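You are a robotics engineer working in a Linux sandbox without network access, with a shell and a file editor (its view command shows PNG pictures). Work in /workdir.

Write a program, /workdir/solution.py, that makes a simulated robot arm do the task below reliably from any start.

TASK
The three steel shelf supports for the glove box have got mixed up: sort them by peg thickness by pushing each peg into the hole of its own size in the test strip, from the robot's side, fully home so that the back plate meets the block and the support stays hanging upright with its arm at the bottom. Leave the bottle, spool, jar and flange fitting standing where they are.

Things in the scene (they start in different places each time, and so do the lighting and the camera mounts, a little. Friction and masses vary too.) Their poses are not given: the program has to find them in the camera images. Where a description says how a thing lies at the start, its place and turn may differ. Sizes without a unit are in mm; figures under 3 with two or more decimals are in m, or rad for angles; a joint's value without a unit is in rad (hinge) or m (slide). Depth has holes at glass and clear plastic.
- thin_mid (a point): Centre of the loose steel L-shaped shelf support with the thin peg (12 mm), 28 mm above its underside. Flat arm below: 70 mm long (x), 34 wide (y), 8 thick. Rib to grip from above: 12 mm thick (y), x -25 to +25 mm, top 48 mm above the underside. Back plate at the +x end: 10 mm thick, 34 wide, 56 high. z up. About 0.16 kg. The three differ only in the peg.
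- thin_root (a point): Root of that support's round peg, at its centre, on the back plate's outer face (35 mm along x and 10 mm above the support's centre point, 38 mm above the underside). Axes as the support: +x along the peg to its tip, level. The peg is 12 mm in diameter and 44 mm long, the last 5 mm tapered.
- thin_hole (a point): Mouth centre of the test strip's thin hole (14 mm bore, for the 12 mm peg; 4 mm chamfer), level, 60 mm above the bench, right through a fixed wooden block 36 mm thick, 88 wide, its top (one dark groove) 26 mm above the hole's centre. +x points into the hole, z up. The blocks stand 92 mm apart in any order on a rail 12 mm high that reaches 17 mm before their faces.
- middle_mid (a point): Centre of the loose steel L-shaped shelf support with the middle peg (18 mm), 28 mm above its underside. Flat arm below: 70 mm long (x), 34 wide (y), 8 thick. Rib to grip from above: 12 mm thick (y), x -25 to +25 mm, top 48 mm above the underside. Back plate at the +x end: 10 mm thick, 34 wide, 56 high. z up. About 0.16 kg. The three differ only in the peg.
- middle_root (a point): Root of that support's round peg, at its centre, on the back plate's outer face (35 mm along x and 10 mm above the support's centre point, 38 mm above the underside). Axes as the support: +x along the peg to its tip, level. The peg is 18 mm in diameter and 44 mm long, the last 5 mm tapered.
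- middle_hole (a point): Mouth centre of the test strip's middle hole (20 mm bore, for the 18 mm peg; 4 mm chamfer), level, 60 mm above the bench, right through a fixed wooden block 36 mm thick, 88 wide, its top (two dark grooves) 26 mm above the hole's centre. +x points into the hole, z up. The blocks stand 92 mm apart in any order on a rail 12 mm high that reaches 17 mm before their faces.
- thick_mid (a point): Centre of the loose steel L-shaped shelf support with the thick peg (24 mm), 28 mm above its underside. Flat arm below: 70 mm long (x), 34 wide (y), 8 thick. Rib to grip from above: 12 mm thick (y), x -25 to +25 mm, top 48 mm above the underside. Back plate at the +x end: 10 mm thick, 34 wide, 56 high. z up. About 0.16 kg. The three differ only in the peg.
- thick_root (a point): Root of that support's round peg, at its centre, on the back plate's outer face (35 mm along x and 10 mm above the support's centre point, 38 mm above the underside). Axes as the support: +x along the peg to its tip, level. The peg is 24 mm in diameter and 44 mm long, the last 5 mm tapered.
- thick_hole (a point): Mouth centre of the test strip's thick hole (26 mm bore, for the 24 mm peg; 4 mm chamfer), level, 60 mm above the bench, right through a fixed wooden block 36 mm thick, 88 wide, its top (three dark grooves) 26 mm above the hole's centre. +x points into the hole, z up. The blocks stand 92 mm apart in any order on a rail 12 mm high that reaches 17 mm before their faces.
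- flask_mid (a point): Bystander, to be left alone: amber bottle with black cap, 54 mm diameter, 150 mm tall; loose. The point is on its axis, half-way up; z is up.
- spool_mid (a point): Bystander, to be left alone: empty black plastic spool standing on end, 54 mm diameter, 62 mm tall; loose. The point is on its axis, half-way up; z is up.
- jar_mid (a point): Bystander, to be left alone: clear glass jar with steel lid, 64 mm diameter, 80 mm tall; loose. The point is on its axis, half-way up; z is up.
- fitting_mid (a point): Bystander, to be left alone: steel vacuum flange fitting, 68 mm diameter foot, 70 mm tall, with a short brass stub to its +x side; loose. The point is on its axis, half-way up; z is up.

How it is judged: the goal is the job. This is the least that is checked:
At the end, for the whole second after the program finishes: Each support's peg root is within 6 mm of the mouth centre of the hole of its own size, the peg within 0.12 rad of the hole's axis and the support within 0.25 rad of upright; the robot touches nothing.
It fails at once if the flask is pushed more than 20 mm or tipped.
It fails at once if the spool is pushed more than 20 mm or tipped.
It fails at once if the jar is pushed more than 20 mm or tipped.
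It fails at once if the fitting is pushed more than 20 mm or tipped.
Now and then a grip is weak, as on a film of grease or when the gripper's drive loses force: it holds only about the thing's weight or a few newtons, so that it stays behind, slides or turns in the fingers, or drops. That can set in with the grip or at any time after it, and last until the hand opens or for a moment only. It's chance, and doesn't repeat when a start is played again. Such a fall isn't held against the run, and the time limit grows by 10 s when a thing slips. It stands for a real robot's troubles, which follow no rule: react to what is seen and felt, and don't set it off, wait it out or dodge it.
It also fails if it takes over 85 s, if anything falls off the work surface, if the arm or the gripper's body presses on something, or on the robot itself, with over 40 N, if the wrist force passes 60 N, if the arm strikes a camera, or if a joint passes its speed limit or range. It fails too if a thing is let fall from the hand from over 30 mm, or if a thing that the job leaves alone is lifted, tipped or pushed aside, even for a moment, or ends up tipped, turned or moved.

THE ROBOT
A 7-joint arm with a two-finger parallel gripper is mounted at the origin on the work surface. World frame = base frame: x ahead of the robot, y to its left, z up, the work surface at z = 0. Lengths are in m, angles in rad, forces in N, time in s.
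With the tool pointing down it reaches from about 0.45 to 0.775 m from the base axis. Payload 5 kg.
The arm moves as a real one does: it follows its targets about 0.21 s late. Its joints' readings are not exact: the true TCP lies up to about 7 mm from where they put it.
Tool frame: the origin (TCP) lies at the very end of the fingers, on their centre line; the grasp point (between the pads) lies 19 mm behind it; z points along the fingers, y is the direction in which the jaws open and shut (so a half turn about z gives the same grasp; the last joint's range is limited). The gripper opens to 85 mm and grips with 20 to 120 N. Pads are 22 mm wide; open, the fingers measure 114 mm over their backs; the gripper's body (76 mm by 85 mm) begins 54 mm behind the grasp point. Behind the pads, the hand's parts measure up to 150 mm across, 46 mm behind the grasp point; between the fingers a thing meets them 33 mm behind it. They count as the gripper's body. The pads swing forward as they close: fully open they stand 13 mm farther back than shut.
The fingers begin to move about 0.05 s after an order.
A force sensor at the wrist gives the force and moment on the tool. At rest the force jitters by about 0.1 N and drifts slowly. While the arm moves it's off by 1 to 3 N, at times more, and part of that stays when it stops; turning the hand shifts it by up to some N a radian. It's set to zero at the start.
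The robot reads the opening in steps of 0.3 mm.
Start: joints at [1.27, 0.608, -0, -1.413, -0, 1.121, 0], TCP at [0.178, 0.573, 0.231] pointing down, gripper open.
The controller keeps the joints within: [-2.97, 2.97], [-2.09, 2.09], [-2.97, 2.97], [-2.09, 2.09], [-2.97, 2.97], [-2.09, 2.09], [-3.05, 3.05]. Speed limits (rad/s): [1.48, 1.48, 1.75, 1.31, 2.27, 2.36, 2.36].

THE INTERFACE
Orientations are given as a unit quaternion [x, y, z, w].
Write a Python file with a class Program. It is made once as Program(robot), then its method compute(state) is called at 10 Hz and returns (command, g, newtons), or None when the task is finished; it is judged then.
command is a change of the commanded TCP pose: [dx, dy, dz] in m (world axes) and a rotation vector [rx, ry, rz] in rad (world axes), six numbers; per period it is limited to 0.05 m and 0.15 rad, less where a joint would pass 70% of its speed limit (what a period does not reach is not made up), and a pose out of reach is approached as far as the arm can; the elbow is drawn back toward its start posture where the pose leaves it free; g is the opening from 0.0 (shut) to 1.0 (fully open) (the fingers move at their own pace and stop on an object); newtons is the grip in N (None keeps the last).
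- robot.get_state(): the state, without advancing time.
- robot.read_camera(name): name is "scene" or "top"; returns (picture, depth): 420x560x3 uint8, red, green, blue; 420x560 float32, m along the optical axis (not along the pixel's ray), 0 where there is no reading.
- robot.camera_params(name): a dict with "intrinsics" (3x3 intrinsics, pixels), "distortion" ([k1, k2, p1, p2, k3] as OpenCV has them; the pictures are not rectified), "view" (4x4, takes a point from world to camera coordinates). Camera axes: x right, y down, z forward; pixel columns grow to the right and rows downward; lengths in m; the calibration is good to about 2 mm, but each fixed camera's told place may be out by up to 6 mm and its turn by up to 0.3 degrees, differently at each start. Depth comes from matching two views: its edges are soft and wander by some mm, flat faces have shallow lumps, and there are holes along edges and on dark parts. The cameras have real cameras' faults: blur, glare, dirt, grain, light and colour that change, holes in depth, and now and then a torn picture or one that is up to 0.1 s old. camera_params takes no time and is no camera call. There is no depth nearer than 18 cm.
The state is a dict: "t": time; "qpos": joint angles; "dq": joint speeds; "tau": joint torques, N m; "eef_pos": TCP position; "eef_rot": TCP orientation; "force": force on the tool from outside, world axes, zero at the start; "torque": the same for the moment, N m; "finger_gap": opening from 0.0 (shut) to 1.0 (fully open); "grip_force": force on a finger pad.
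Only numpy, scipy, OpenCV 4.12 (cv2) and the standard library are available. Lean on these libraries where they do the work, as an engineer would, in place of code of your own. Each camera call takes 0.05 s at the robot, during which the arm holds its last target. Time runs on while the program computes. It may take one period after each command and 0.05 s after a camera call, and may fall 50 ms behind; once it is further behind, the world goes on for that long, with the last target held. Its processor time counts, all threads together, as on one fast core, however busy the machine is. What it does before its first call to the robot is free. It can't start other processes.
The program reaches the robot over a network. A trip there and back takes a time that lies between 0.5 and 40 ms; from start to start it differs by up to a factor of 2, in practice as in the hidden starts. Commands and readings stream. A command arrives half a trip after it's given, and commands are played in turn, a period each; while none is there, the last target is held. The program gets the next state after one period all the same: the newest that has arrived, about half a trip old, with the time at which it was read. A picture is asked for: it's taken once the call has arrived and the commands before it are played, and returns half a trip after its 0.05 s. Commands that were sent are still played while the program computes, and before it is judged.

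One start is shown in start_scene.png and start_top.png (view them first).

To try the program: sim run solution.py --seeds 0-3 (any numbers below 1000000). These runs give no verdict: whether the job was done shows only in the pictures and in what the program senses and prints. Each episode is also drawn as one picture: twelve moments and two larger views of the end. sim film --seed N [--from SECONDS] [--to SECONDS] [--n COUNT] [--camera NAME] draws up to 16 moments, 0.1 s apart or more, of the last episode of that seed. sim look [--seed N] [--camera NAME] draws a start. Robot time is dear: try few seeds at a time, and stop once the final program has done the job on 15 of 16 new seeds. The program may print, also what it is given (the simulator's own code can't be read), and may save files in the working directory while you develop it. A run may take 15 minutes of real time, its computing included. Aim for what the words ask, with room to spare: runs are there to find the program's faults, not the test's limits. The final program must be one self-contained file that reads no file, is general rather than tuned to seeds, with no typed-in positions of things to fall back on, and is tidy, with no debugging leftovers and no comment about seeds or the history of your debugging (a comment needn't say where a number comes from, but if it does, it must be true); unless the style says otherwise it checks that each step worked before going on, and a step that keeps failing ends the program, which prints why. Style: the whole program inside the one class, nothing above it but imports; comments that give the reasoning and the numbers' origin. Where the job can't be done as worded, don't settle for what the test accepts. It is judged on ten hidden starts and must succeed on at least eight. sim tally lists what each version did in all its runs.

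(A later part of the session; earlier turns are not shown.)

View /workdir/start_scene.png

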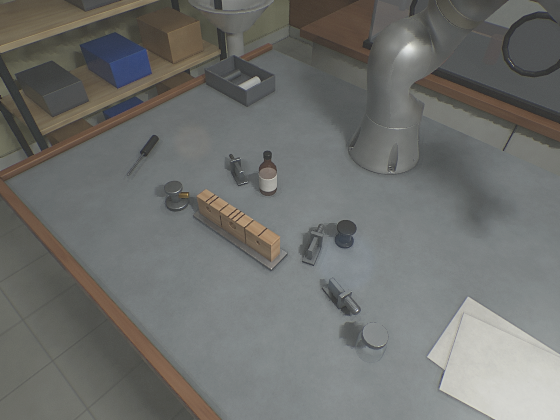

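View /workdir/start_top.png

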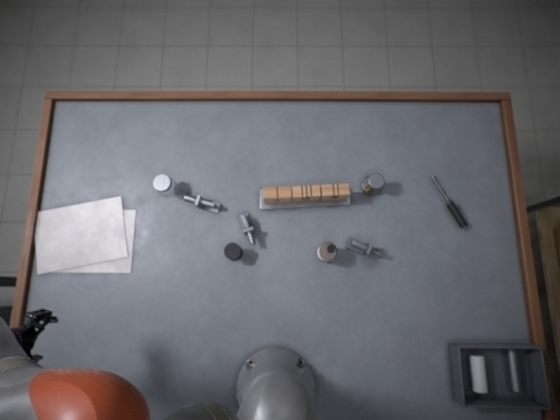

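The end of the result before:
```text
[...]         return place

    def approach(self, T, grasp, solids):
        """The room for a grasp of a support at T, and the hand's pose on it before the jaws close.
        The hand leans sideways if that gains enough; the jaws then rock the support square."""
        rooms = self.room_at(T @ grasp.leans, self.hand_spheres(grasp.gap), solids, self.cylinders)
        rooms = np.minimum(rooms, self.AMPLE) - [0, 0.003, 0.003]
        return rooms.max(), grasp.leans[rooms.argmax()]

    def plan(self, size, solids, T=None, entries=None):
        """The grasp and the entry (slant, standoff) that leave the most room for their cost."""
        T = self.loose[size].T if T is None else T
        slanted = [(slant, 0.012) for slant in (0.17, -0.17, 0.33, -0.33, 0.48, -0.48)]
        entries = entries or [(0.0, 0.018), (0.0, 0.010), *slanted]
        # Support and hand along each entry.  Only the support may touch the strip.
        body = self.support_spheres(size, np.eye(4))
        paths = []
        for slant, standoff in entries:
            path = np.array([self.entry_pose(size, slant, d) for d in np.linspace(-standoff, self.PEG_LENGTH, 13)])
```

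View /workdir/pics/film_67_100.png

View /workdir/pics/film_67_102.png

```bash
cd /workdir && sed -n 420,760p solution.py
```

```bash
cd /workdir && sed -n 760,1077p solution.py
```

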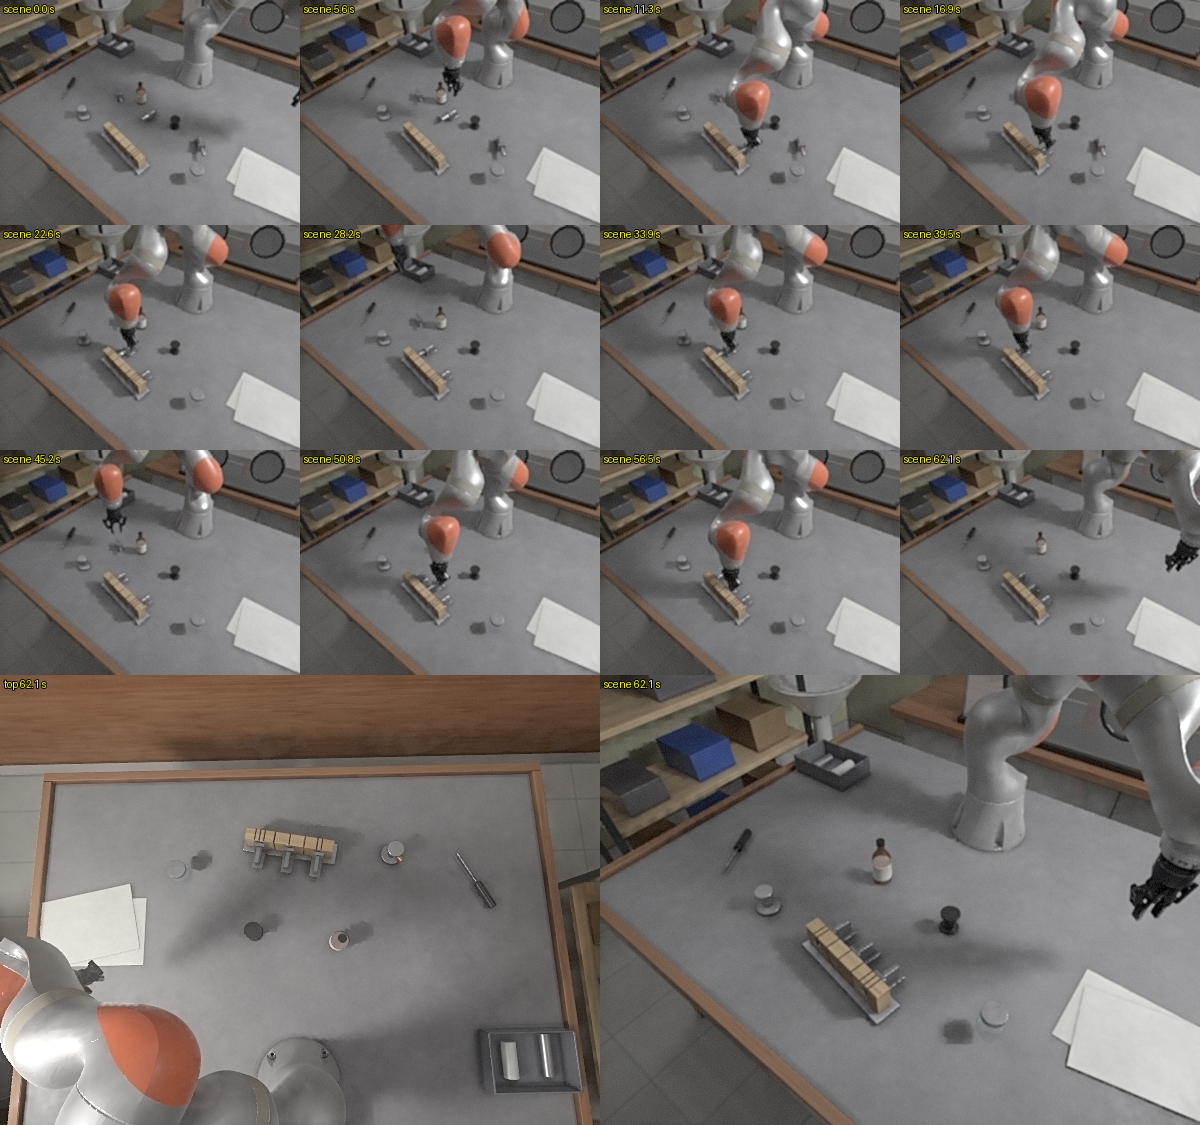

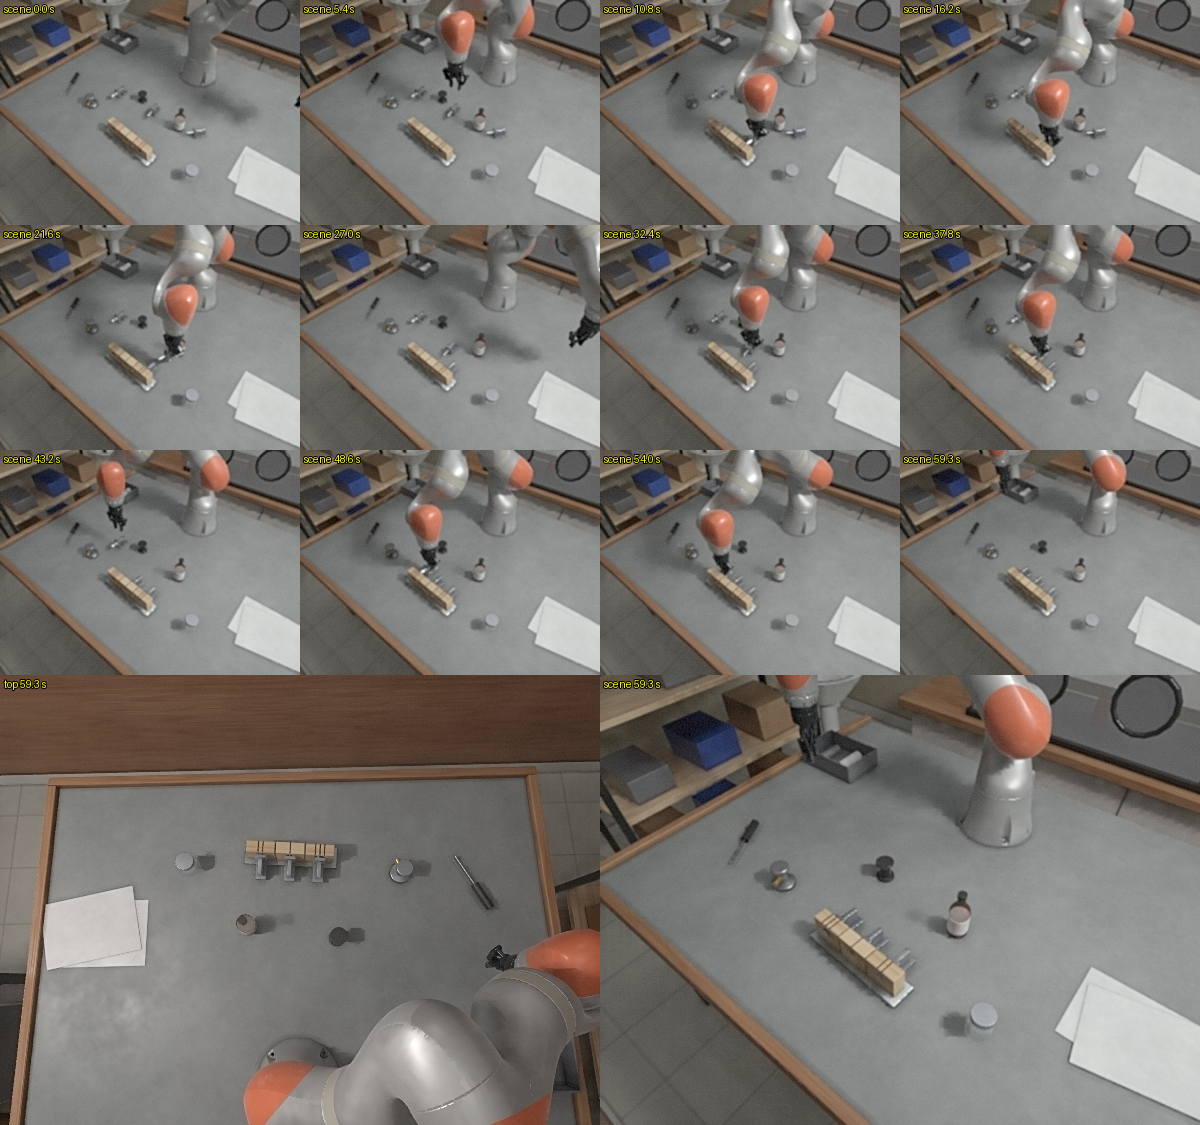

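```text
            path = np.array([self.entry_pose(size, slant, d) for d in np.linspace(-standoff, self.PEG_LENGTH, 13)])
            room = self.room_at(path, body, solids[1:], self.cylinders).min()
            paths.append((slant, standoff, path, room, 0.006 * abs(slant) + 0.1 * max(0.018 - abs(standoff), 0)))
        best = SimpleNamespace(merit=-1.0, room=-1.0)
        for grasp in self.grasps:
            if self.AMPLE - grasp.cost <= best.merit:
                break
            at_pick, approach = self.approach(T, grasp, solids)
            for slant, standoff, path, room, cost in paths:
                room, cost = min(room, at_pick), cost + grasp.cost
                if room - cost <= best.merit:
                    continue
                for poses, gap in ((path, self.RIB), (path[-1:], grasp.gap)):   # pushing, then letting go
                    room = min(room, *self.room_at(poses @ grasp.G, self.hand_spheres(gap), solids, self.cylinders))
                if room - cost <= best.merit:
                    continue
                for flip in (np.eye(4), self.pose(yaw=np.pi)):
                    places = [self.place_for(H @ flip) for H in (T @ approach, path[0] @ grasp.G, path[-1] @ grasp.G)]
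                    if all(p is not None for p in places) and abs(places[1][3] - places[2][3]) < 1:
                        best = SimpleNamespace(merit=room - cost, room=room, G=grasp.G @ flip, gap=grasp.gap,
                                               pick=places[0], slant=slant, standoff=standoff)
                        break
        return best

    def plan_reseating(self, size):
        """The hand follows a lodged support's roll only so far; the jaws take out the rest."""
        found = self.loose[size]
        roll = self.angles(found.T)[2]
        T = found.T @ self.turned_about(self.ROOT, roll=np.clip(roll, -0.45, 0.45) - roll)
        return self.plan(size, self.obstacles(size), T, [(0.0, -found.depth)])

    def plan_parking(self, size, needed):
        """Move a support to open bench, if both that and its entry from there leave the room needed."""
        T, solids = self.loose[size].T, self.obstacles(size)
        fixed = [solids[0]] + [self.support_solid(self.home(s), s) for s in self.hung]
        picks = sorted(((*self.approach(T, g, solids), g) for g in self.grasps), key=lambda o: o[2].cost - o[0])
        options = [(g.G, g.gap, approach) for room, approach, g in picks if room >= needed]
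        spots = itertools.islice(self.relocations(size, options[:8], 0.0), 0, 15, 5)
        return next((action for S, action in spots if self.plan(size, fixed, S).room >= needed), None)

    def plan_righting(self, size):
        """Take a fallen support by its peg and roll it 1.25 rad towards upright.  From its side that
        is well past its tipping point (0.6 rad from upright), so it settles on its arm."""
        T = self.loose[size].T
        roll = self.angles(T)[2]
        sense = np.sign(roll)
        # The hand starts leaning against the roll, to end with its outer links clear of the bench.
        across = self.pose(self.ROOT + [0.024, 0, 0], roll=0.12 * sense - roll)
        beyond = self.DOWN @ self.pose([0, 0, 0.008])   # the fingertips reach past the peg's axis
        grasps = np.array([across @ self.pose(pitch=pitch) @ beyond for pitch in (0, 0.35, -0.35)])
        gap = 2 * self.PEG_RADIUS[size] + 0.016
        rooms = self.room_at(T @ grasps, self.hand_spheres(gap), self.obstacles(size), self.cylinders).clip(max=0.005)
        options = [(grasps[k], gap, grasps[k]) for k in np.argsort(-rooms, kind="stable") if rooms[k] >= self.LEAST]
        return next((action for _, action in self.relocations(size, options, roll - 1.25 * sense)), None)

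    def relocations(self, size, options, roll):
        """Yield (pose, action) for open spots, nearest first and off the approaches to the holes,
        where a grasp (G, gap, G before the jaws close) can set the support down with this roll."""
        T = self.loose[size].T
        approaches = (self.strip, np.array([[[-0.125, -0.11, 0], [0, 0.11, 0.03]]]))
        solids = self.obstacles(size) + [approaches]
        rest = self.resting(self.pose(roll=roll), self.PEG_RADIUS[size])
        yaw = self.angles(T)[0]
        grid = np.arange(0.42, 0.68, 0.035), np.arange(-0.36, 0.37, 0.04), np.arange(-4, 4) * np.pi / 4
        spots = sorted(itertools.product(*grid),
                       key=lambda s: np.hypot(s[0] - T[0, 3], s[1] - T[1, 3]) + 0.08 * abs(s[2]))
        spots = np.array([self.pose([x, y, 0], yaw + turn) @ rest for x, y, turn in spots])
        spots = spots[self.room_at(spots, self.support_spheres(size, np.eye(4)), solids, self.cylinders) > 0.025]
        for G, gap, approach in options:
            free = spots[self.room_at(spots @ G, self.hand_spheres(0.05), solids, self.cylinders) > self.MARGIN]
            for flip in (np.eye(4), self.pose(yaw=np.pi)):
                pick = self.place_for(T @ approach @ flip)
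                for S in free if pick is not None else ():
                    # With some to spare in the joints, since the hand also lifts and draws back there.
                    put = self.place_for(S @ G @ flip, spare=0.15)
                    if put is not None:
                        yield S, self.relocate(size, pick, G @ flip, gap, put)

    def route(self, goal, levels):
        """A level way from above the hand to above the goal, round a corner if need be.  `levels`
        are (height, room function), in order of preference.  Returns places and that function."""
        for height, room in levels:
            first, last = self.place.copy(), goal.copy()
            first[2] = last[2] = max(height, min(self.place[2], 0.18))
            # Near its ends, a way may be as tight as they are; but lifting must not make them worse.
            ends = room([first, last])
            if np.any(ends < np.minimum(room([self.place, goal]) - 0.001, 0.008)):
                continue
            ways = [[first, last]]
            for dx, dy, turned in itertools.product(np.arange(-2, 3) * 0.05, np.arange(-2, 3) * 0.06, (0, 0.5, 1)):
                corner = np.r_[(first[:3] + last[:3]) / 2 + [dx, dy, 0], first[3:] + turned * (last[3:] - first[3:])]
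                ways.append([first, corner, last])
            for way in sorted(ways, key=lambda w: (len(w), self.lengths(w).sum())):
                # The ramps and the arm's lag round a corner off over some 45 mm.
                places = ndimage.gaussian_filter1d(self.subdivide(way), 4.5, axis=0, mode="nearest")
                places[[0, -1]] = first, last
                gone = np.arange(len(places)) * 0.002
                needed = np.minimum(self.MARGIN, np.minimum(ends[0] + gone, ends[1] + gone[::-1]) - 0.003)
                if (all(np.all(room(places[k]) >= needed[k]) for k in (np.s_[len(places) // 12::7], np.s_[:]))
                        and self.joints(places, spare=-0.04)[1].all()):
                    return self.subdivide(way), room
        raise RuntimeError("there is no clear way for the hand")

    @staticmethod
    def lengths(waypoints):
        """The length of each leg, a radian counting as the 0.1 m that it moves a peg's tip."""
        return np.linalg.norm(np.diff(waypoints, axis=0) * [1, 1, 1, 0.1, 0.1, 0.1], axis=1)

    def subdivide(self, waypoints):
        """Places every 10 mm along the waypoints."""
        along = np.r_[0, np.cumsum(self.lengths(waypoints) + 1e-9)]
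        marks = np.linspace(0, along[-1], int(along[-1] / 0.01) + 2)
        return np.array([np.interp(marks, along, column) for column in np.transpose(waypoints)]).T

    # ------------------------------------------------------------------ the arm

    def hand_pose(self, place):
        return self.pose(place[:3], *place[3:]) @ self.DOWN

    def hand_poses(self, places):
        places = np.atleast_2d(places)
        T = np.tile(np.eye(4), (len(places), 1, 1))
        T[:, :3, :3], T[:, :3, 3] = Rotation.from_euler("ZYX", places[:, 3:]).as_matrix(), places[:, :3]
        return T @ self.DOWN

    def hand_place(self, T):
        return np.r_[T[:3, 3], self.angles(T @ self.DOWN)]

    def reported_place(self):
        T = self.pose(self.state["eef_pos"] + self.error)
        T[:3, :3] = Rotation.from_quat(self.state["eef_rot"]).as_matrix()
        return self.hand_place(T)

    def joints(self, places, spare=0.0):
        """Joint angles for places, with the elbow up, and whether they are in range with some to
        spare.  The last is not wrapped.  The lengths (shoulder height 0.36, upper arm 0.42, forearm
        0.40, wrist to TCP 0.30) are a KUKA iiwa 14's with this hand; they fit the start pose given."""
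        places, T = np.atleast_2d(places), self.hand_poses(places)
        wrist = T[:, :3, 3] - 0.30 * T[:, :3, 2] - [0, 0, 0.36]
        span = np.linalg.norm(wrist, axis=1)
        base = np.arctan2(wrist[:, 1], wrist[:, 0])
        elbow = np.arccos(np.clip((span ** 2 - 0.42 ** 2 - 0.40 ** 2) / (2 * 0.42 * 0.40), -1, 1))
        shoulder = np.arccos(wrist[:, 2] / span) - np.arctan2(0.40 * np.sin(elbow), 0.42 + 0.40 * np.cos(elbow))
        forearm = Rotation.from_euler("ZY", np.c_[base, shoulder + elbow])
        twist, bend, last = (forearm.inv() * Rotation.from_matrix(T[:, :3, :3])).as_euler("ZYZ").T
        last = base - places[:, 3] + self.wrap(last - np.pi - base + places[:, 3])
        # The elbow's and last joint's ranges are the task's, less a little; the wrist must not straighten.
        in_range = ((np.abs(elbow - 1.28) < 0.79 - spare) & (np.abs(bend - 1.14) < 0.86 - spare)
                    & (np.abs(twist) < 2.5) & (np.abs(last) < 2.97 - spare))
        return np.c_[base, shoulder, 0 * base, -elbow, twist, bend, last], in_range

    def place_for(self, T, spare=0.0):
        """The place that gives the hand pose T, or None if the arm cannot take it."""
        place = self.hand_place(T)
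        last = self.joints(place)[0][0, 6]
        place[3] += last - self.wrap(last)
        return place if self.joints(place, spare)[1][0] else None

    def step(self, place=None, guarded=True):
        """One period: command a place (or stay), then check the grip and the wrist force."""
        place = self.place if place is None else np.array(place)
        turn = Rotation.from_matrix(self.hand_pose(place)[:3, :3] @ self.hand_pose(self.place)[:3, :3].T)
        command = np.r_[place[:3] - self.place[:3], turn.as_rotvec()]
        self.place = place
        yield command, 0.0 if self.shut else self.gap / 0.085, self.grip
        if self.held and self.state["finger_gap"] * 0.085 < self.held.width - 0.006:
            self.held = None
            raise self.Mishap("has left the hand")
        if guarded and np.linalg.norm(self.state["force"]) > 38:   # well short of the 60 N allowed
            yield from self.halt()
            raise self.Mishap("or the hand has run into something")

    def halt(self):
        """Take the target back to where the hand is, so that it presses no further."""
        yield from self.step(np.r_[self.reported_place()[:3], self.place[3:]], guarded=False)

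    def wait(self, periods, guarded=True):
        for _ in range(periods):
            yield from self.step(guarded=guarded)

    def settle(self, guarded=True):
        """Wait for the arm to reach its target.  If it stops short, the controller has dropped part
        of a command, and the rest is ordered again."""
        for waited in range(20):
            goal, actual = self.place, self.reported_place()
            miss = goal - actual
            miss[3:] = self.wrap(miss[3:])
            if np.abs(miss[:3]).max() < 0.0006 and np.abs(miss[3:]).max() < 0.006:
                return
            if waited == 10 and np.linalg.norm(self.state["force"]) < 8:
                self.place = goal - miss
                yield from self.move([goal], 0.5, guarded)
            yield from self.step(guarded=guarded)

    def move(self, waypoints, pace=1.0, guarded=True):
        """Follow waypoints as fast as the joints allow, ramping the speed over three periods."""
        places = self.subdivide([self.place, *waypoints])
        legs, turns = np.diff(places, axis=0), np.abs(np.diff(self.joints(places)[0], axis=0))
        periods = np.max([(turns / self.JOINT_STEP).max(1), np.linalg.norm(legs[:, :3], axis=1) / 0.042,
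                          np.linalg.norm(legs[:, 3:], axis=1) / 0.135], 0) / pace
        clock = np.r_[0, np.cumsum(periods + 1e-9)]
        if clock[-1] > 1e-3:
            ticks = np.linspace(0, clock[-1], int(np.ceil(clock[-1])) + 1)
            places = np.array([np.interp(np.r_[ticks, clock[-1]], clock, column) for column in places.T]).T
            for place in ndimage.uniform_filter1d(places, 3, axis=0, mode="nearest"):
                yield from self.step(place, guarded)

    def cross(self, goal, levels, pace=1.0):
        """Go straight up, then across to above the goal, and come to rest.  The arm's error changes
        by some mm across the bench, so before a tight arrival the hand is measured again."""
        places, room = self.route(goal, levels)
        yield from self.move(places[:1])
        rooms = room(places)
        if rooms[-1] < 0.009 < 0.015 < rooms.max():
            stop = np.flatnonzero(rooms > 0.015)[-1]
            yield from self.move(places[:stop + 1], pace)
            yield from self.settle()
            self.measure_hand()
            places, pace = places[stop:], 0.4
        yield from self.move(places, pace)
        yield from self.settle()

    # ------------------------------------------------------------------ geometry

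    @staticmethod
    def pose(position=(0, 0, 0), yaw=0.0, pitch=0.0, roll=0.0):
        T = np.eye(4)
        T[:3, :3] = Rotation.from_euler("ZYX", [yaw, pitch, roll]).as_matrix()
        T[:3, 3] = position
        return T

    def turned_about(self, point, yaw=0.0, pitch=0.0, roll=0.0):
        return self.pose(point, yaw, pitch, roll) @ self.pose(-point)

    @staticmethod
    def angles(T):
        return Rotation.from_matrix(T[:3, :3]).as_euler("ZYX")

    @staticmethod
    def to_world(T, points):
        return points @ T[:3, :3].T + T[:3, 3]

    @staticmethod
    def to_local(T, points):
        return (points - T[:3, 3]) @ T[:3, :3]

    @staticmethod
    def wrap(angle):
        return (angle + np.pi) % (2 * np.pi) - np.pi

    def home(self, size):
        return self.holes[size] @ self.pose(-self.ROOT)

    def resting(self, T, peg_radius):
        """The pose raised or lowered until the support touches the bench."""
        corners = np.array([c for box in self.SUPPORT_BOXES for c in itertools.product(*box.T)])
        tip = self.to_world(T, self.ROOT + [self.PEG_LENGTH - peg_radius / 2, 0, 0])[2] - peg_radius
        return self.pose([0, 0, -min(self.to_world(T, corners)[:, 2].min(), tip)]) @ T

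    def support_solid(self, T, size):
        """A support as a solid, that is (pose, boxes), its peg boxed in."""
        r = self.PEG_RADIUS[size]
        peg = [self.ROOT - [0, r, r], self.ROOT + [self.PEG_LENGTH, r, r]]
        return T, np.concatenate([self.SUPPORT_BOXES, [peg]])

    def support_solids(self):
        poses = {size: found.T for size, found in self.loose.items()} | {s: self.home(s) for s in self.hung}
        return {size: self.support_solid(T, size) for size, T in poses.items()}

    def obstacles(self, without=None):
        """The strip, then the supports."""
        return [(self.strip, self.STRIP_BOXES)] + [v for s, v in self.support_solids().items() if s != without]

    def support_spheres(self, size, T):
        """Spheres (x, y, z, radius) along the outline of a support that stands at T."""
        r = self.PEG_RADIUS[size] * 1e3
        spheres = [(x, y, -26, 2) for x in (-33.5, -20, -4, 14, 33.5) for y in (-15.5, 15.5)] + [(-33, 0, -26, 2)]
        spheres += [(30, y, z, 5) for y in (-13, 13) for z in (0, 24)] + [(-20, 0, z, 6) for z in (-2, 15)]
        spheres += [(x, 0, 10, r) for x in (45, 58, 80 - r)]
        spheres = np.array(spheres) / 1e3
        return np.c_[self.to_world(T, spheres[:, :3]), spheres[:, 3]]

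    @staticmethod
    def hand_spheres(gap):
        """The hand as spheres in the tool frame.  Most sizes are the task's; the outer links
        (134 mm across at small openings) and the wrist were checked against the pictures."""
        half, back = 500 * gap, 13 * (gap / 0.085) ** 2
        quarter = [(5, half + 7, back + b, 7) for b in (6, 18, 30, 42)]                        # finger
        quarter += [(6, half + 24, back + 52, 8), (13, half + 9, back + 52, 7)]                # knuckles
        quarter += [(6, 41 + half / 2, back + 71, 8), (6, 59, back + 90, 8), (6, 48, 104, 9)]  # outer links
        quarter += [(24, 28, 87, 14), (24, 28, 110, 14), (24, 0, 87, 14)]                      # body
        spheres = {(i * x, j * y, -b, r) for x, y, b, r in quarter for i in (1, -1) for j in (1, -1)}
        spheres |= {(0, 0, -b, r) for b, r in ((115, 41), (140, 41), (170, 45), (205, 55), (245, 65), (300, 90))}
        return np.array(sorted(spheres)) / 1e3

    def distance(self, points, solids=(), cylinders=()):
        """Distance from each point to the nearest solid or upright cylinder; negative inside."""
        nearest = np.full(points.shape[:-1], np.inf)
        for T, boxes in solids:
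            local = np.ascontiguousarray(np.moveaxis(self.to_local(T, points), -1, 0))
            for low, high in boxes:
                a, b, c = (np.maximum(low[i] - v, v - high[i]) for i, v in enumerate(local))
                out = np.sqrt(np.maximum(a, 0) ** 2 + np.maximum(b, 0) ** 2 + np.maximum(c, 0) ** 2)
                nearest = np.minimum(nearest, out + np.minimum(np.maximum(np.maximum(a, b), c), 0))
        for x, y, radius, top in cylinders:
            a = np.sqrt((points[..., 0] - x) ** 2 + (points[..., 1] - y) ** 2) - radius
            b = points[..., 2] - top
            out = np.sqrt(np.maximum(a, 0) ** 2 + np.maximum(b, 0) ** 2)
            nearest = np.minimum(nearest, out + np.minimum(np.maximum(a, b), 0))
        return nearest

    def room_at(self, poses, spheres, solids, cylinders):
        """For each pose of a body made of spheres, its least distance from an obstacle."""
        centres = spheres[:, :3] @ poses[:, :3, :3].transpose(0, 2, 1) + poses[:, None, :3, 3]
        return (self.distance(centres, solids, cylinders) - spheres[:, 3]).min(1)

    def room_for(self, spheres, solids, cylinders=None):
        """The same as a function of the hand's places, for spheres in the tool frame."""
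        cylinders = self.cylinders if cylinders is None else cylinders
        return lambda places: self.room_at(self.hand_poses(places), spheres, solids, cylinders)

    # ------------------------------------------------------------------ cameras

    def make_camera(self, name):
        params = self.robot.camera_params(name)
        K, distortion = np.array(params["intrinsics"]), np.array(params["distortion"], float)
        pixels = np.mgrid[:420, :560][::-1].reshape(2, -1).T.astype(float)
        flat = cv2.undistortPoints(pixels[:, None], K, distortion).reshape(420, 560, 2)
        return SimpleNamespace(name=name, K=K, distortion=distortion, T=np.linalg.inv(params["view"]),
                               rays=np.dstack([flat, np.ones((420, 560))]).astype(np.float32))

    def capture(self, cam, frames):
        """Average a few frames: grain and edge wander differ from one to the next.  Readings far
        from their pixel's median are left out, which disposes of torn frames."""
        shots = [self.robot.read_camera(cam.name) for _ in range(frames)]
        cam.pictures = [picture for picture, _ in shots]
        depths = np.array([depth for _, depth in shots])
        count = (depths > 0).sum(0)
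        median = np.take_along_axis(np.sort(depths, 0), (frames - 1 - count // 2)[None], 0)[0]
        good = (depths > 0) & (np.abs(depths - median) < 0.03)
        cam.depth = (depths * good).sum(0) / np.maximum(good.sum(0), 1).astype(np.float32)
```

```text
        cam.depth = (depths * good).sum(0) / np.maximum(good.sum(0), 1).astype(np.float32)
        cam.valid = good.sum(0) >= (frames + 1) // 2
        self.update_cloud(cam)

    def update_cloud(self, cam):
        cam.cloud = self.to_world(cam.T.astype(np.float32), cam.rays * cam.depth[..., None])

    def level(self, cam):
        """The bench is the plane z = 0: that corrects the camera's told tilt and height."""
        points = cam.cloud[::3, ::3][cam.valid[::3, ::3]].astype(float)
        points = points[np.all(np.abs(points - [0.52, 0, 0]) < [0.3, 0.45, 0.025], axis=1)]
        A = np.c_[points[:, :2], np.ones(len(points))]
        keep = np.ones(len(points), bool)
        for _ in range(5):
            plane = np.linalg.lstsq(A[keep], points[keep, 2], rcond=None)[0]
            error = points[:, 2] - A @ plane
            keep = np.abs(error) < 2.5 * error[keep].std()
        cam.T[2, 3] -= plane @ [cam.T[0, 3], cam.T[1, 3], 1]
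        cam.T[:3, :3] = Rotation.from_rotvec([-plane[1], plane[0], 0]).as_matrix() @ cam.T[:3, :3]
        self.update_cloud(cam)

    def project(self, cam, points):
        local = self.to_local(cam.T, points)
        flat = local[..., :2] / local[..., 2:]
        k1, k2, _, _, k3 = cam.distortion
        r2 = (flat ** 2).sum(-1, keepdims=True)
        flat = flat * (1 + r2 * (k1 + r2 * (k2 + r2 * k3)))
        return (flat * cam.K[[0, 1], [0, 1]] + cam.K[:2, 2]).astype(np.float32)

    def sample(self, cam, image, points):
        return cv2.remap(image.astype(np.float32), self.project(cam, points), None, cv2.INTER_LINEAR)

    def height_map(self, cam, level):
        """Measured heights on the map's grid, free of parallax for surfaces at the given level."""
        grid = np.stack(np.meshgrid(self.MAP_X, self.MAP_Y, [level], indexing="ij"), -1)[:, :, 0]
        return self.sample(cam, np.where(cam.valid, cam.cloud[..., 2], 0), grid)

    def cast(self, origin, rays, boxes, peg_radius=None):
        """Depth at which each ray (3 x N, in the solid's frame) meets the boxes or the peg."""
        origin, inverse = origin.astype(np.float32), 1 / (rays + np.float32(1e-9))
        depth = np.full(rays.shape[1], np.inf, np.float32)
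        for low, high in boxes.astype(np.float32):
            a, b = (low - origin)[:, None] * inverse, (high - origin)[:, None] * inverse
            enter, leave = np.minimum(a, b).max(0), np.maximum(a, b).min(0)
            depth = np.where(enter < leave, np.minimum(depth, enter), depth)
        if peg_radius is not None:
            x, y, z = (origin - self.ROOT).tolist()
            square = rays[1] ** 2 + rays[2] ** 2 + 1e-9
            middle = -(y * rays[1] + z * rays[2]) / square
            half = (float(peg_radius) ** 2 - (y * rays[2] - z * rays[1]) ** 2 / square) / square
            # The tapered tip looks about 1 mm shorter than it is.
            a, b = -x * inverse[0], (self.PEG_LENGTH - 0.001 - x) * inverse[0]
            enter = np.maximum(middle - np.sqrt(np.abs(half)), np.minimum(a, b))
            leave = np.minimum(middle + np.sqrt(np.abs(half)), np.maximum(a, b))
            depth = np.where((half > 0) & (enter < leave), np.minimum(depth, enter), depth)
        return depth

    def make_patch(self, cam, solid, behind=(), ignore=None):
        """The part of a picture around a solid, with 2x2 rays a pixel, ready for comparing with
        the model.  The bench and the solids `behind` are drawn in; pixels for which `ignore`
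        holds are left out, along with those that their soft edges spill into."""
        T, boxes = solid
        bounds = zip(boxes[:, 0].min(0) - 0.015, boxes[:, 1].max(0) + 0.015)
        corners = self.project(cam, self.to_world(T, np.array(list(itertools.product(*bounds)))))
        u0, v0 = np.clip(corners.min(0), 0, [556, 416]).astype(int)
        u1, v1 = np.clip(corners.max(0), [u0 + 4, v0 + 4], [560, 420]).astype(int)
        window = np.s_[v0:v1, u0:u1]
        use = cam.valid[window].copy()
        if ignore:
            use &= ~ndimage.binary_dilation(ignore(cam.cloud[window]) & use, iterations=2)
        rays = cv2.resize(cam.rays[window], None, fx=2, fy=2).reshape(-1, 3)
        rays = np.ascontiguousarray(cam.T[:3, :3].astype(np.float32) @ rays.T)
        patch = SimpleNamespace(origin=cam.T[:3, 3], rays=rays, use=use, depth=cam.depth[window][use],
                                background=-float(cam.T[2, 3]) / rays[2])
        for other in behind:
            patch.background = self.draw(patch, *other)
        return patch

    def draw(self, patch, T, boxes, peg_radius=None):
        rays = T[:3, :3].T.astype(np.float32) @ patch.rays
        return np.minimum(patch.background, self.cast(self.to_local(T, patch.origin), rays, boxes, peg_radius))

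    def misfit(self, patch, T, boxes, peg_radius=None):
        """Drawn less measured depth, in units of 10 mm, blurred as the camera blurs it.  Larger
        errors are compressed, so that something the model lacks cannot drag the fit far."""
        rows, columns = patch.use.shape
        fine = self.draw(patch, T, boxes, peg_radius).reshape(2 * rows, 2 * columns)
        drawn = cv2.resize(fine, (columns, rows), interpolation=cv2.INTER_AREA)
        drawn = cv2.GaussianBlur(drawn, (0, 0), self.DEPTH_BLUR)
        return np.arcsinh((drawn[patch.use] - patch.depth).astype(float) / 0.01)

    @staticmethod
    def fit(residual, steps):
        """Least squares from zero.  A drawing changes in jumps, so slopes are taken over `steps`."""
        def slopes(p):
            return np.array([(residual(p + d) - residual(p - d)) / (2 * d.sum()) for d in np.diag(steps)]).T
        result = least_squares(residual, np.zeros(len(steps)), slopes, x_scale=10 * np.array(steps),
                               max_nfev=7, ftol=0.01)
        return result.x, result.cost

    # ------------------------------------------------------------------ finding things

    def find_strip(self):
        """Fit the strip in each camera.  The cameras' told places err independently, so both
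        are moved to agree on the mean of the two fits."""
        heights = self.height_map(self.top, self.BLOCK_TOP)
        tops = ndimage.binary_opening(np.abs(heights - self.BLOCK_TOP) < 0.012, iterations=2)
        # A band 36 mm by 272 mm, facing the robot, collects the most of what is as high as the blocks.
        u, v = np.meshgrid(*[np.arange(-60, 61) * self.CELL] * 2, indexing="ij")
        best = (0, None)
        for yaw in np.arange(-0.8, 0.81, 0.05):
            across, along = np.abs(u * np.cos(yaw) + v * np.sin(yaw)), np.abs(v * np.cos(yaw) - u * np.sin(yaw))
            band = ((across < 0.018) & (along < 0.136)).astype(np.float32)
            score = cv2.filter2D(tops.astype(np.float32), -1, band / band.sum(), borderType=cv2.BORDER_CONSTANT)
            i, j = np.unravel_index(score.argmax(), score.shape)
            if score[i, j] > best[0]:
                best = (score[i, j], self.pose([self.MAP_X[i], self.MAP_Y[j], 0], yaw) @ self.pose([-0.018, 0, 0]))
        if best[0] < 0.45:
            raise RuntimeError("the test strip is not to be seen")
        fits, grooves = [], 0
        for cam in self.cameras:
            patch = self.make_patch(cam, (best[1], self.STRIP_BOXES))
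            p, _ = self.fit(lambda p: self.misfit(patch, best[1] @ self.pose([*p[:2], 0], p[2]), self.STRIP_BOXES),
                            [0.001, 0.001, 0.01])
            T = best[1] @ self.pose([*p[:2], 0], p[2])
            scores, shifts = self.read_grooves(cam, T)
            grooves = grooves + scores
            fits.append((T, shifts))
        order = self.ORDERS[np.argmax(grooves)]
        # The grooves place the blocks along the strip more sharply than the depth does.
        fits = [T @ self.pose([0, shifts[np.argmax(grooves)], 0]) for T, shifts in fits]
        self.strip = self.pose(np.mean([T[:3, 3] for T in fits], 0), np.mean([self.angles(T)[0] for T in fits]))
        for cam, T in zip(self.cameras, fits):
            cam.T = self.strip @ np.linalg.inv(T) @ cam.T
            self.update_cloud(cam)
        self.holes = [self.strip @ self.pose([0, (order.index(size) - 1) * self.BLOCK_PITCH, self.HOLE_HEIGHT])
                      for size in range(3)]

    def read_grooves(self, cam, T):
        """For each order of the blocks: how well its dark lines (grooves, and the gaps between
        blocks) match the brightness along the strip's top, and at what shift along the strip."""
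        along = np.arange(-0.125, 0.125, 0.0005)
        grid = np.stack(np.meshgrid(np.linspace(0.009, 0.027, 7), along, [self.BLOCK_TOP], indexing="ij"), -1)
        points = self.to_world(T, grid[:, :, 0])
        profile = np.median([self.sample(cam, picture.mean(2), points).mean(0) for picture in cam.pictures], 0)
        darkness = 1 - profile / np.maximum(ndimage.grey_closing(profile, 40), 1)
        shifts = np.arange(-0.005, 0.005, 0.00025)
        scores = []
        for order in self.ORDERS:
            lines = [-self.BLOCK_PITCH / 2, self.BLOCK_PITCH / 2]
            for slot, size in enumerate(order):
                lines += list((slot - 1) * self.BLOCK_PITCH + (np.arange(size + 1) - size / 2) * self.GROOVE_PITCH)
            scores.append([np.interp(np.add(lines, shift), along, darkness).mean() for shift in shifts])
        return np.max(scores, 1), shifts[np.argmax(scores, 1)]

    def find_bystanders(self):
        """Each shows the top camera a disc at its own height.  The tallest is taken first, and
        what is explained is struck out."""
        self.cylinders = []
        for name, (height, radius, shape) in self.BYSTANDERS.items():
            heights = self.height_map(self.top, height)
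            cells = np.argwhere(np.abs(heights - height) < 0.008)
            points = np.c_[self.MAP_X[cells[:, 0]], self.MAP_Y[cells[:, 1]], np.full(len(cells), height)]
            cells = cells[self.distance(points, [(self.strip, self.STRIP_BOXES)], self.cylinders) > 0.006]
            face = np.zeros_like(heights)
            face[tuple(cells.T)] = 1
            # A disc, less the ring around it: the hand or a wider face scores nothing.
            reach = np.hypot(*np.mgrid[-20:21, -20:21]) * self.CELL
            disc, ring = reach < radius - 0.002, np.abs(reach - radius - 0.008) < 0.003
            score = (cv2.filter2D(face, -1, disc / disc.sum())
                     - cv2.filter2D(np.float32(heights > height - 0.008), -1, ring / ring.sum()))
            i, j = np.unravel_index(score.argmax(), score.shape)
            if score[i, j] < 0.3:
                raise RuntimeError(f"the {name} is not to be seen")
            cells = cells[np.hypot(*(cells - [i, j]).T) * self.CELL < radius + 0.004]
            cells = cells[heights[tuple(cells.T)] > np.median(heights[tuple(cells.T)]) - 0.003]
            x, y = self.MAP_X[cells[:, 0]].mean(), self.MAP_Y[cells[:, 1]].mean()
            if name == "bottle":
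                # The hand must at times pass close by it, and its label says more than its small cap.
                shift = self.axis_shift(self.pose([x, y, 0]), [(0.025, 0.060, 0.027)])
                x, y = np.array([x, y]) + 0.7 * shift
            self.cylinders += [(x, y, *part) for part in shape]

    def axis_shift(self, T, bands):
        """How far, in x and y, the scene camera sees a round thing from the z axis of T.  `bands`
        are (from z, to z, radius).  Zero if too little of it shows."""
        cam = self.scene
        points = cam.cloud[ndimage.binary_erosion(cam.valid, iterations=2)]
        local = self.to_local(T, points[np.all(np.abs(points - T[:3, 3]) < 0.3, axis=1)])
        radii = np.full(len(local), np.nan)
        for low, high, radius in bands:
            radii[(local[:, 2] > low) & (local[:, 2] < high)] = radius
        near = np.abs(np.hypot(local[:, 0], local[:, 1]) - radii) < 0.016
        if near.sum() < 40:
            return np.zeros(2)
        local, radii = local[near, :2], radii[near]
        return least_squares(lambda p: np.linalg.norm(local - p @ T[:2, :2], axis=1) - radii, np.zeros(2),
                             loss="cauchy", f_scale=0.0015, x_scale=0.01).x

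    def measure_hand(self, frames=3):
        """Correct the hand's place by where its round parts are seen: the gripper's base and the
        arm's last link, whose radii were measured in the depth pictures."""
        self.capture(self.scene, frames)
        shift = self.axis_shift(self.hand_pose(self.place), [(-0.163, -0.135, 0.0365), (-0.225, -0.197, 0.0515)])
        self.error[:2] += shift
        self.place = self.place + np.r_[shift, 0, 0, 0, 0]

    def make_templates(self):
        """Height maps of a support in each way it can rest, at 32 headings."""
        u, v = np.meshgrid(*[np.arange(-36, 37) * self.CELL] * 2, indexing="ij")
        rays = np.array([u.ravel(), v.ravel(), np.full(u.size, -10.0)]) / 10   # from 10 m up: all but parallel
        templates = {way: [] for way in self.WAYS_TO_REST}
        for (way, (pitch, roll)), yaw in itertools.product(self.WAYS_TO_REST.items(), np.arange(32) * np.pi / 16):
            T = self.resting(self.pose(yaw=yaw, pitch=pitch, roll=roll), self.PEG_RADIUS[1])
            depth = self.cast(self.to_local(T, np.array([0, 0, 10.0])), T[:3, :3].T @ rays,
                              self.SUPPORT_BOXES, self.PEG_RADIUS[1])
            heights = np.maximum(10 - depth, 0).reshape(u.shape).astype(np.float32)
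            templates[way].append((T, cv2.GaussianBlur(heights, (0, 0), 1.5)))
        return templates

    def find_supports(self, sizes, ways, known):
        """Find supports of the given sizes on the bench, apart from the `known` solids: roughly by
        template in the top view, then by fitting in both views.  Sizes go by the pegs' radii."""
        known = [(self.strip, self.STRIP_BOXES), *known]
        rough = []
        for _ in sizes:
            rough.append(self.match_templates(ways, known + [self.support_solid(r[0], 2) for r in rough]))
        found = []
        for k, starts in enumerate(rough):
            others = known + [self.support_solid(r[0], 2) for r in rough[:k] + rough[k + 1:]]
            patches = self.patches_around(starts[0], others)
            # From above a support looks much the same end for end, so both ends are tried.
            starts += [self.turned_about(self.middle(T), np.pi) @ T for T in starts[:2]]
            fits = [self.fit_on_bench(patches, T) for T in starts]
            best = min(fits, key=lambda f: f.cost)
            if len(ways) > 1:
                # One that has fallen may also lean on something.
                leaning = self.fit_support(patches, lambda p: best.T @ self.pose(p[:3], *p[3:]),
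                                           [0.001] * 3 + [0.03] * 3, best.radius)
                best = leaning if leaning.cost < 0.8 * best.cost else best
            if len(ways) == 1 and best.quality < 0.5:
                raise RuntimeError("three upright supports are not to be seen")
            found.append(best)
        misses = np.subtract.outer([f.radius for f in found], [self.PEG_RADIUS[s] for s in sizes])
        return {sizes[j]: found[i] for i, j in zip(*linear_sum_assignment(misses ** 2))}

    def match_templates(self, ways, known):
        """Rough poses of the plainest support in the top view: one for each way to rest, best first."""
        top = SimpleNamespace(**vars(self.top))
        struck = top.valid & (top.cloud[..., 2] > 0.006)
        points = top.cloud[struck]
        struck[struck] = (self.distance(points, known, self.cylinders) < 0.007) | (points[:, 2] > 0.085)
        top.valid = top.valid & ~ndimage.binary_dilation(struck)
        heights = self.height_map(top, 0.035)
        matches = []
        for way in ways:
            options = []
            for T, template in self.templates[way]:
                # By how much the support explains the heights better than a bare bench does.
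                gain = 2 * cv2.filter2D(heights, -1, template) - (template ** 2).sum()
                i, j = np.unravel_index(gain.argmax(), gain.shape)
                options.append((gain[i, j], self.pose([self.MAP_X[i], self.MAP_Y[j], 0]) @ T))
            matches.append(max(options, key=lambda m: m[0]))
        poses = [T for _, T in sorted(matches, key=lambda m: -m[0])]
        return [T for T in poses if np.linalg.norm(self.middle(T) - self.middle(poses[0])) < 0.05]

    def middle(self, T):
        """Half-way from the end of the rib to the tip of the peg."""
        return self.to_world(T, np.array([0.027, 0, 0]))

    def patches_around(self, T, others):
        """Both cameras' views of a support near T, without the other things (the strip first)."""
        def foreign(points):
            return (points[..., 2] > 0.095) | ((self.distance(points, others, self.cylinders) < 0.004)
                                               & (points[..., 2] > 0.006))
        return [self.make_patch(cam, self.support_solid(T, 2), others[:1], foreign) for cam in self.cameras]

    def fit_support(self, patches, placed, steps, radius=None, apart=True):
        """Fit the pose `placed(p)`, and the peg's radius too unless it is given.  Away from the
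        strip the two views may be a few mm `apart`; that is fitted as well, and shared between them.
        The quality is the share of the support's pixels that are within 10 mm of the drawing."""
        def errors(p, boxes=self.SUPPORT_BOXES):
            T, shift = placed(p[:len(steps)]), np.zeros((4, 4))
            if apart:
                shift[:2, 3] = 0.004 * np.tanh(p[-2:] / 0.004)
            peg = (radius or self.PEG_RADIUS[1] + p[len(steps)]) if len(boxes) else None
            return np.concatenate([self.misfit(patch, T + sign * shift, boxes, peg)
                                   for patch, sign in zip(patches, (1, -1))])

        p, cost = self.fit(errors, steps + [0.0007] * (radius is None) + [0.001, 0.001] * apart)
        left, bare = np.sinh(errors(p)), np.sinh(errors(p, self.SUPPORT_BOXES[:0]))
        covered = np.abs(left - bare) > 0.5
        quality = np.sum(covered & (np.abs(left) < 1)) / max(covered.sum(), 50)
        return SimpleNamespace(T=placed(p[:len(steps)]), radius=radius or self.PEG_RADIUS[1] + p[len(steps)],
                               cost=cost, quality=quality, depth=None)

    def fit_on_bench(self, patches, T, radius=None):
        return self.fit_support(patches, lambda p: self.pose([*p[:2], 0]) @ self.turned_about(self.middle(T), p[2]) @ T,
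                                [0.001, 0.001, 0.03], radius)

    def fit_in_hole(self, size, others):
        """Fit how deep a support hangs in its hole and how it is turned.  It droops by the peg's 2 mm
        of play over the length that is in the bore, 32 mm at most."""
        patches = self.patches_around(self.entry_pose(size, 0.0, 0.03), others)
        fits = []
        for depth, roll in ((0.042, 0), (0.032, 0), (0.022, 0), (0.04, 0.6), (0.04, -0.6)):
            def placed(p):
                droop = 0.002 / np.clip(depth + p[0] - 0.009, 0.008, 0.032)
                return (self.holes[size] @ self.pose([0.004, 0, -0.001], 0, -droop, roll + p[1])
                        @ self.pose([depth + p[0] - 0.004 - self.PEG_LENGTH, 0, 0] - self.ROOT))
            fits.append(self.fit_support(patches, placed, [0.001, 0.04], self.PEG_RADIUS[size], apart=False))
            if fits[-1].quality > 0.88:
                break
        best = min(fits, key=lambda f: f.cost)
        best.depth = self.PEG_LENGTH + self.to_local(self.holes[size], self.to_world(best.T, self.ROOT))[0]
        if not 0.010 < best.depth < self.PEG_LENGTH + 0.004:   # no way to hang
            best.quality = 0.0
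        return best
```

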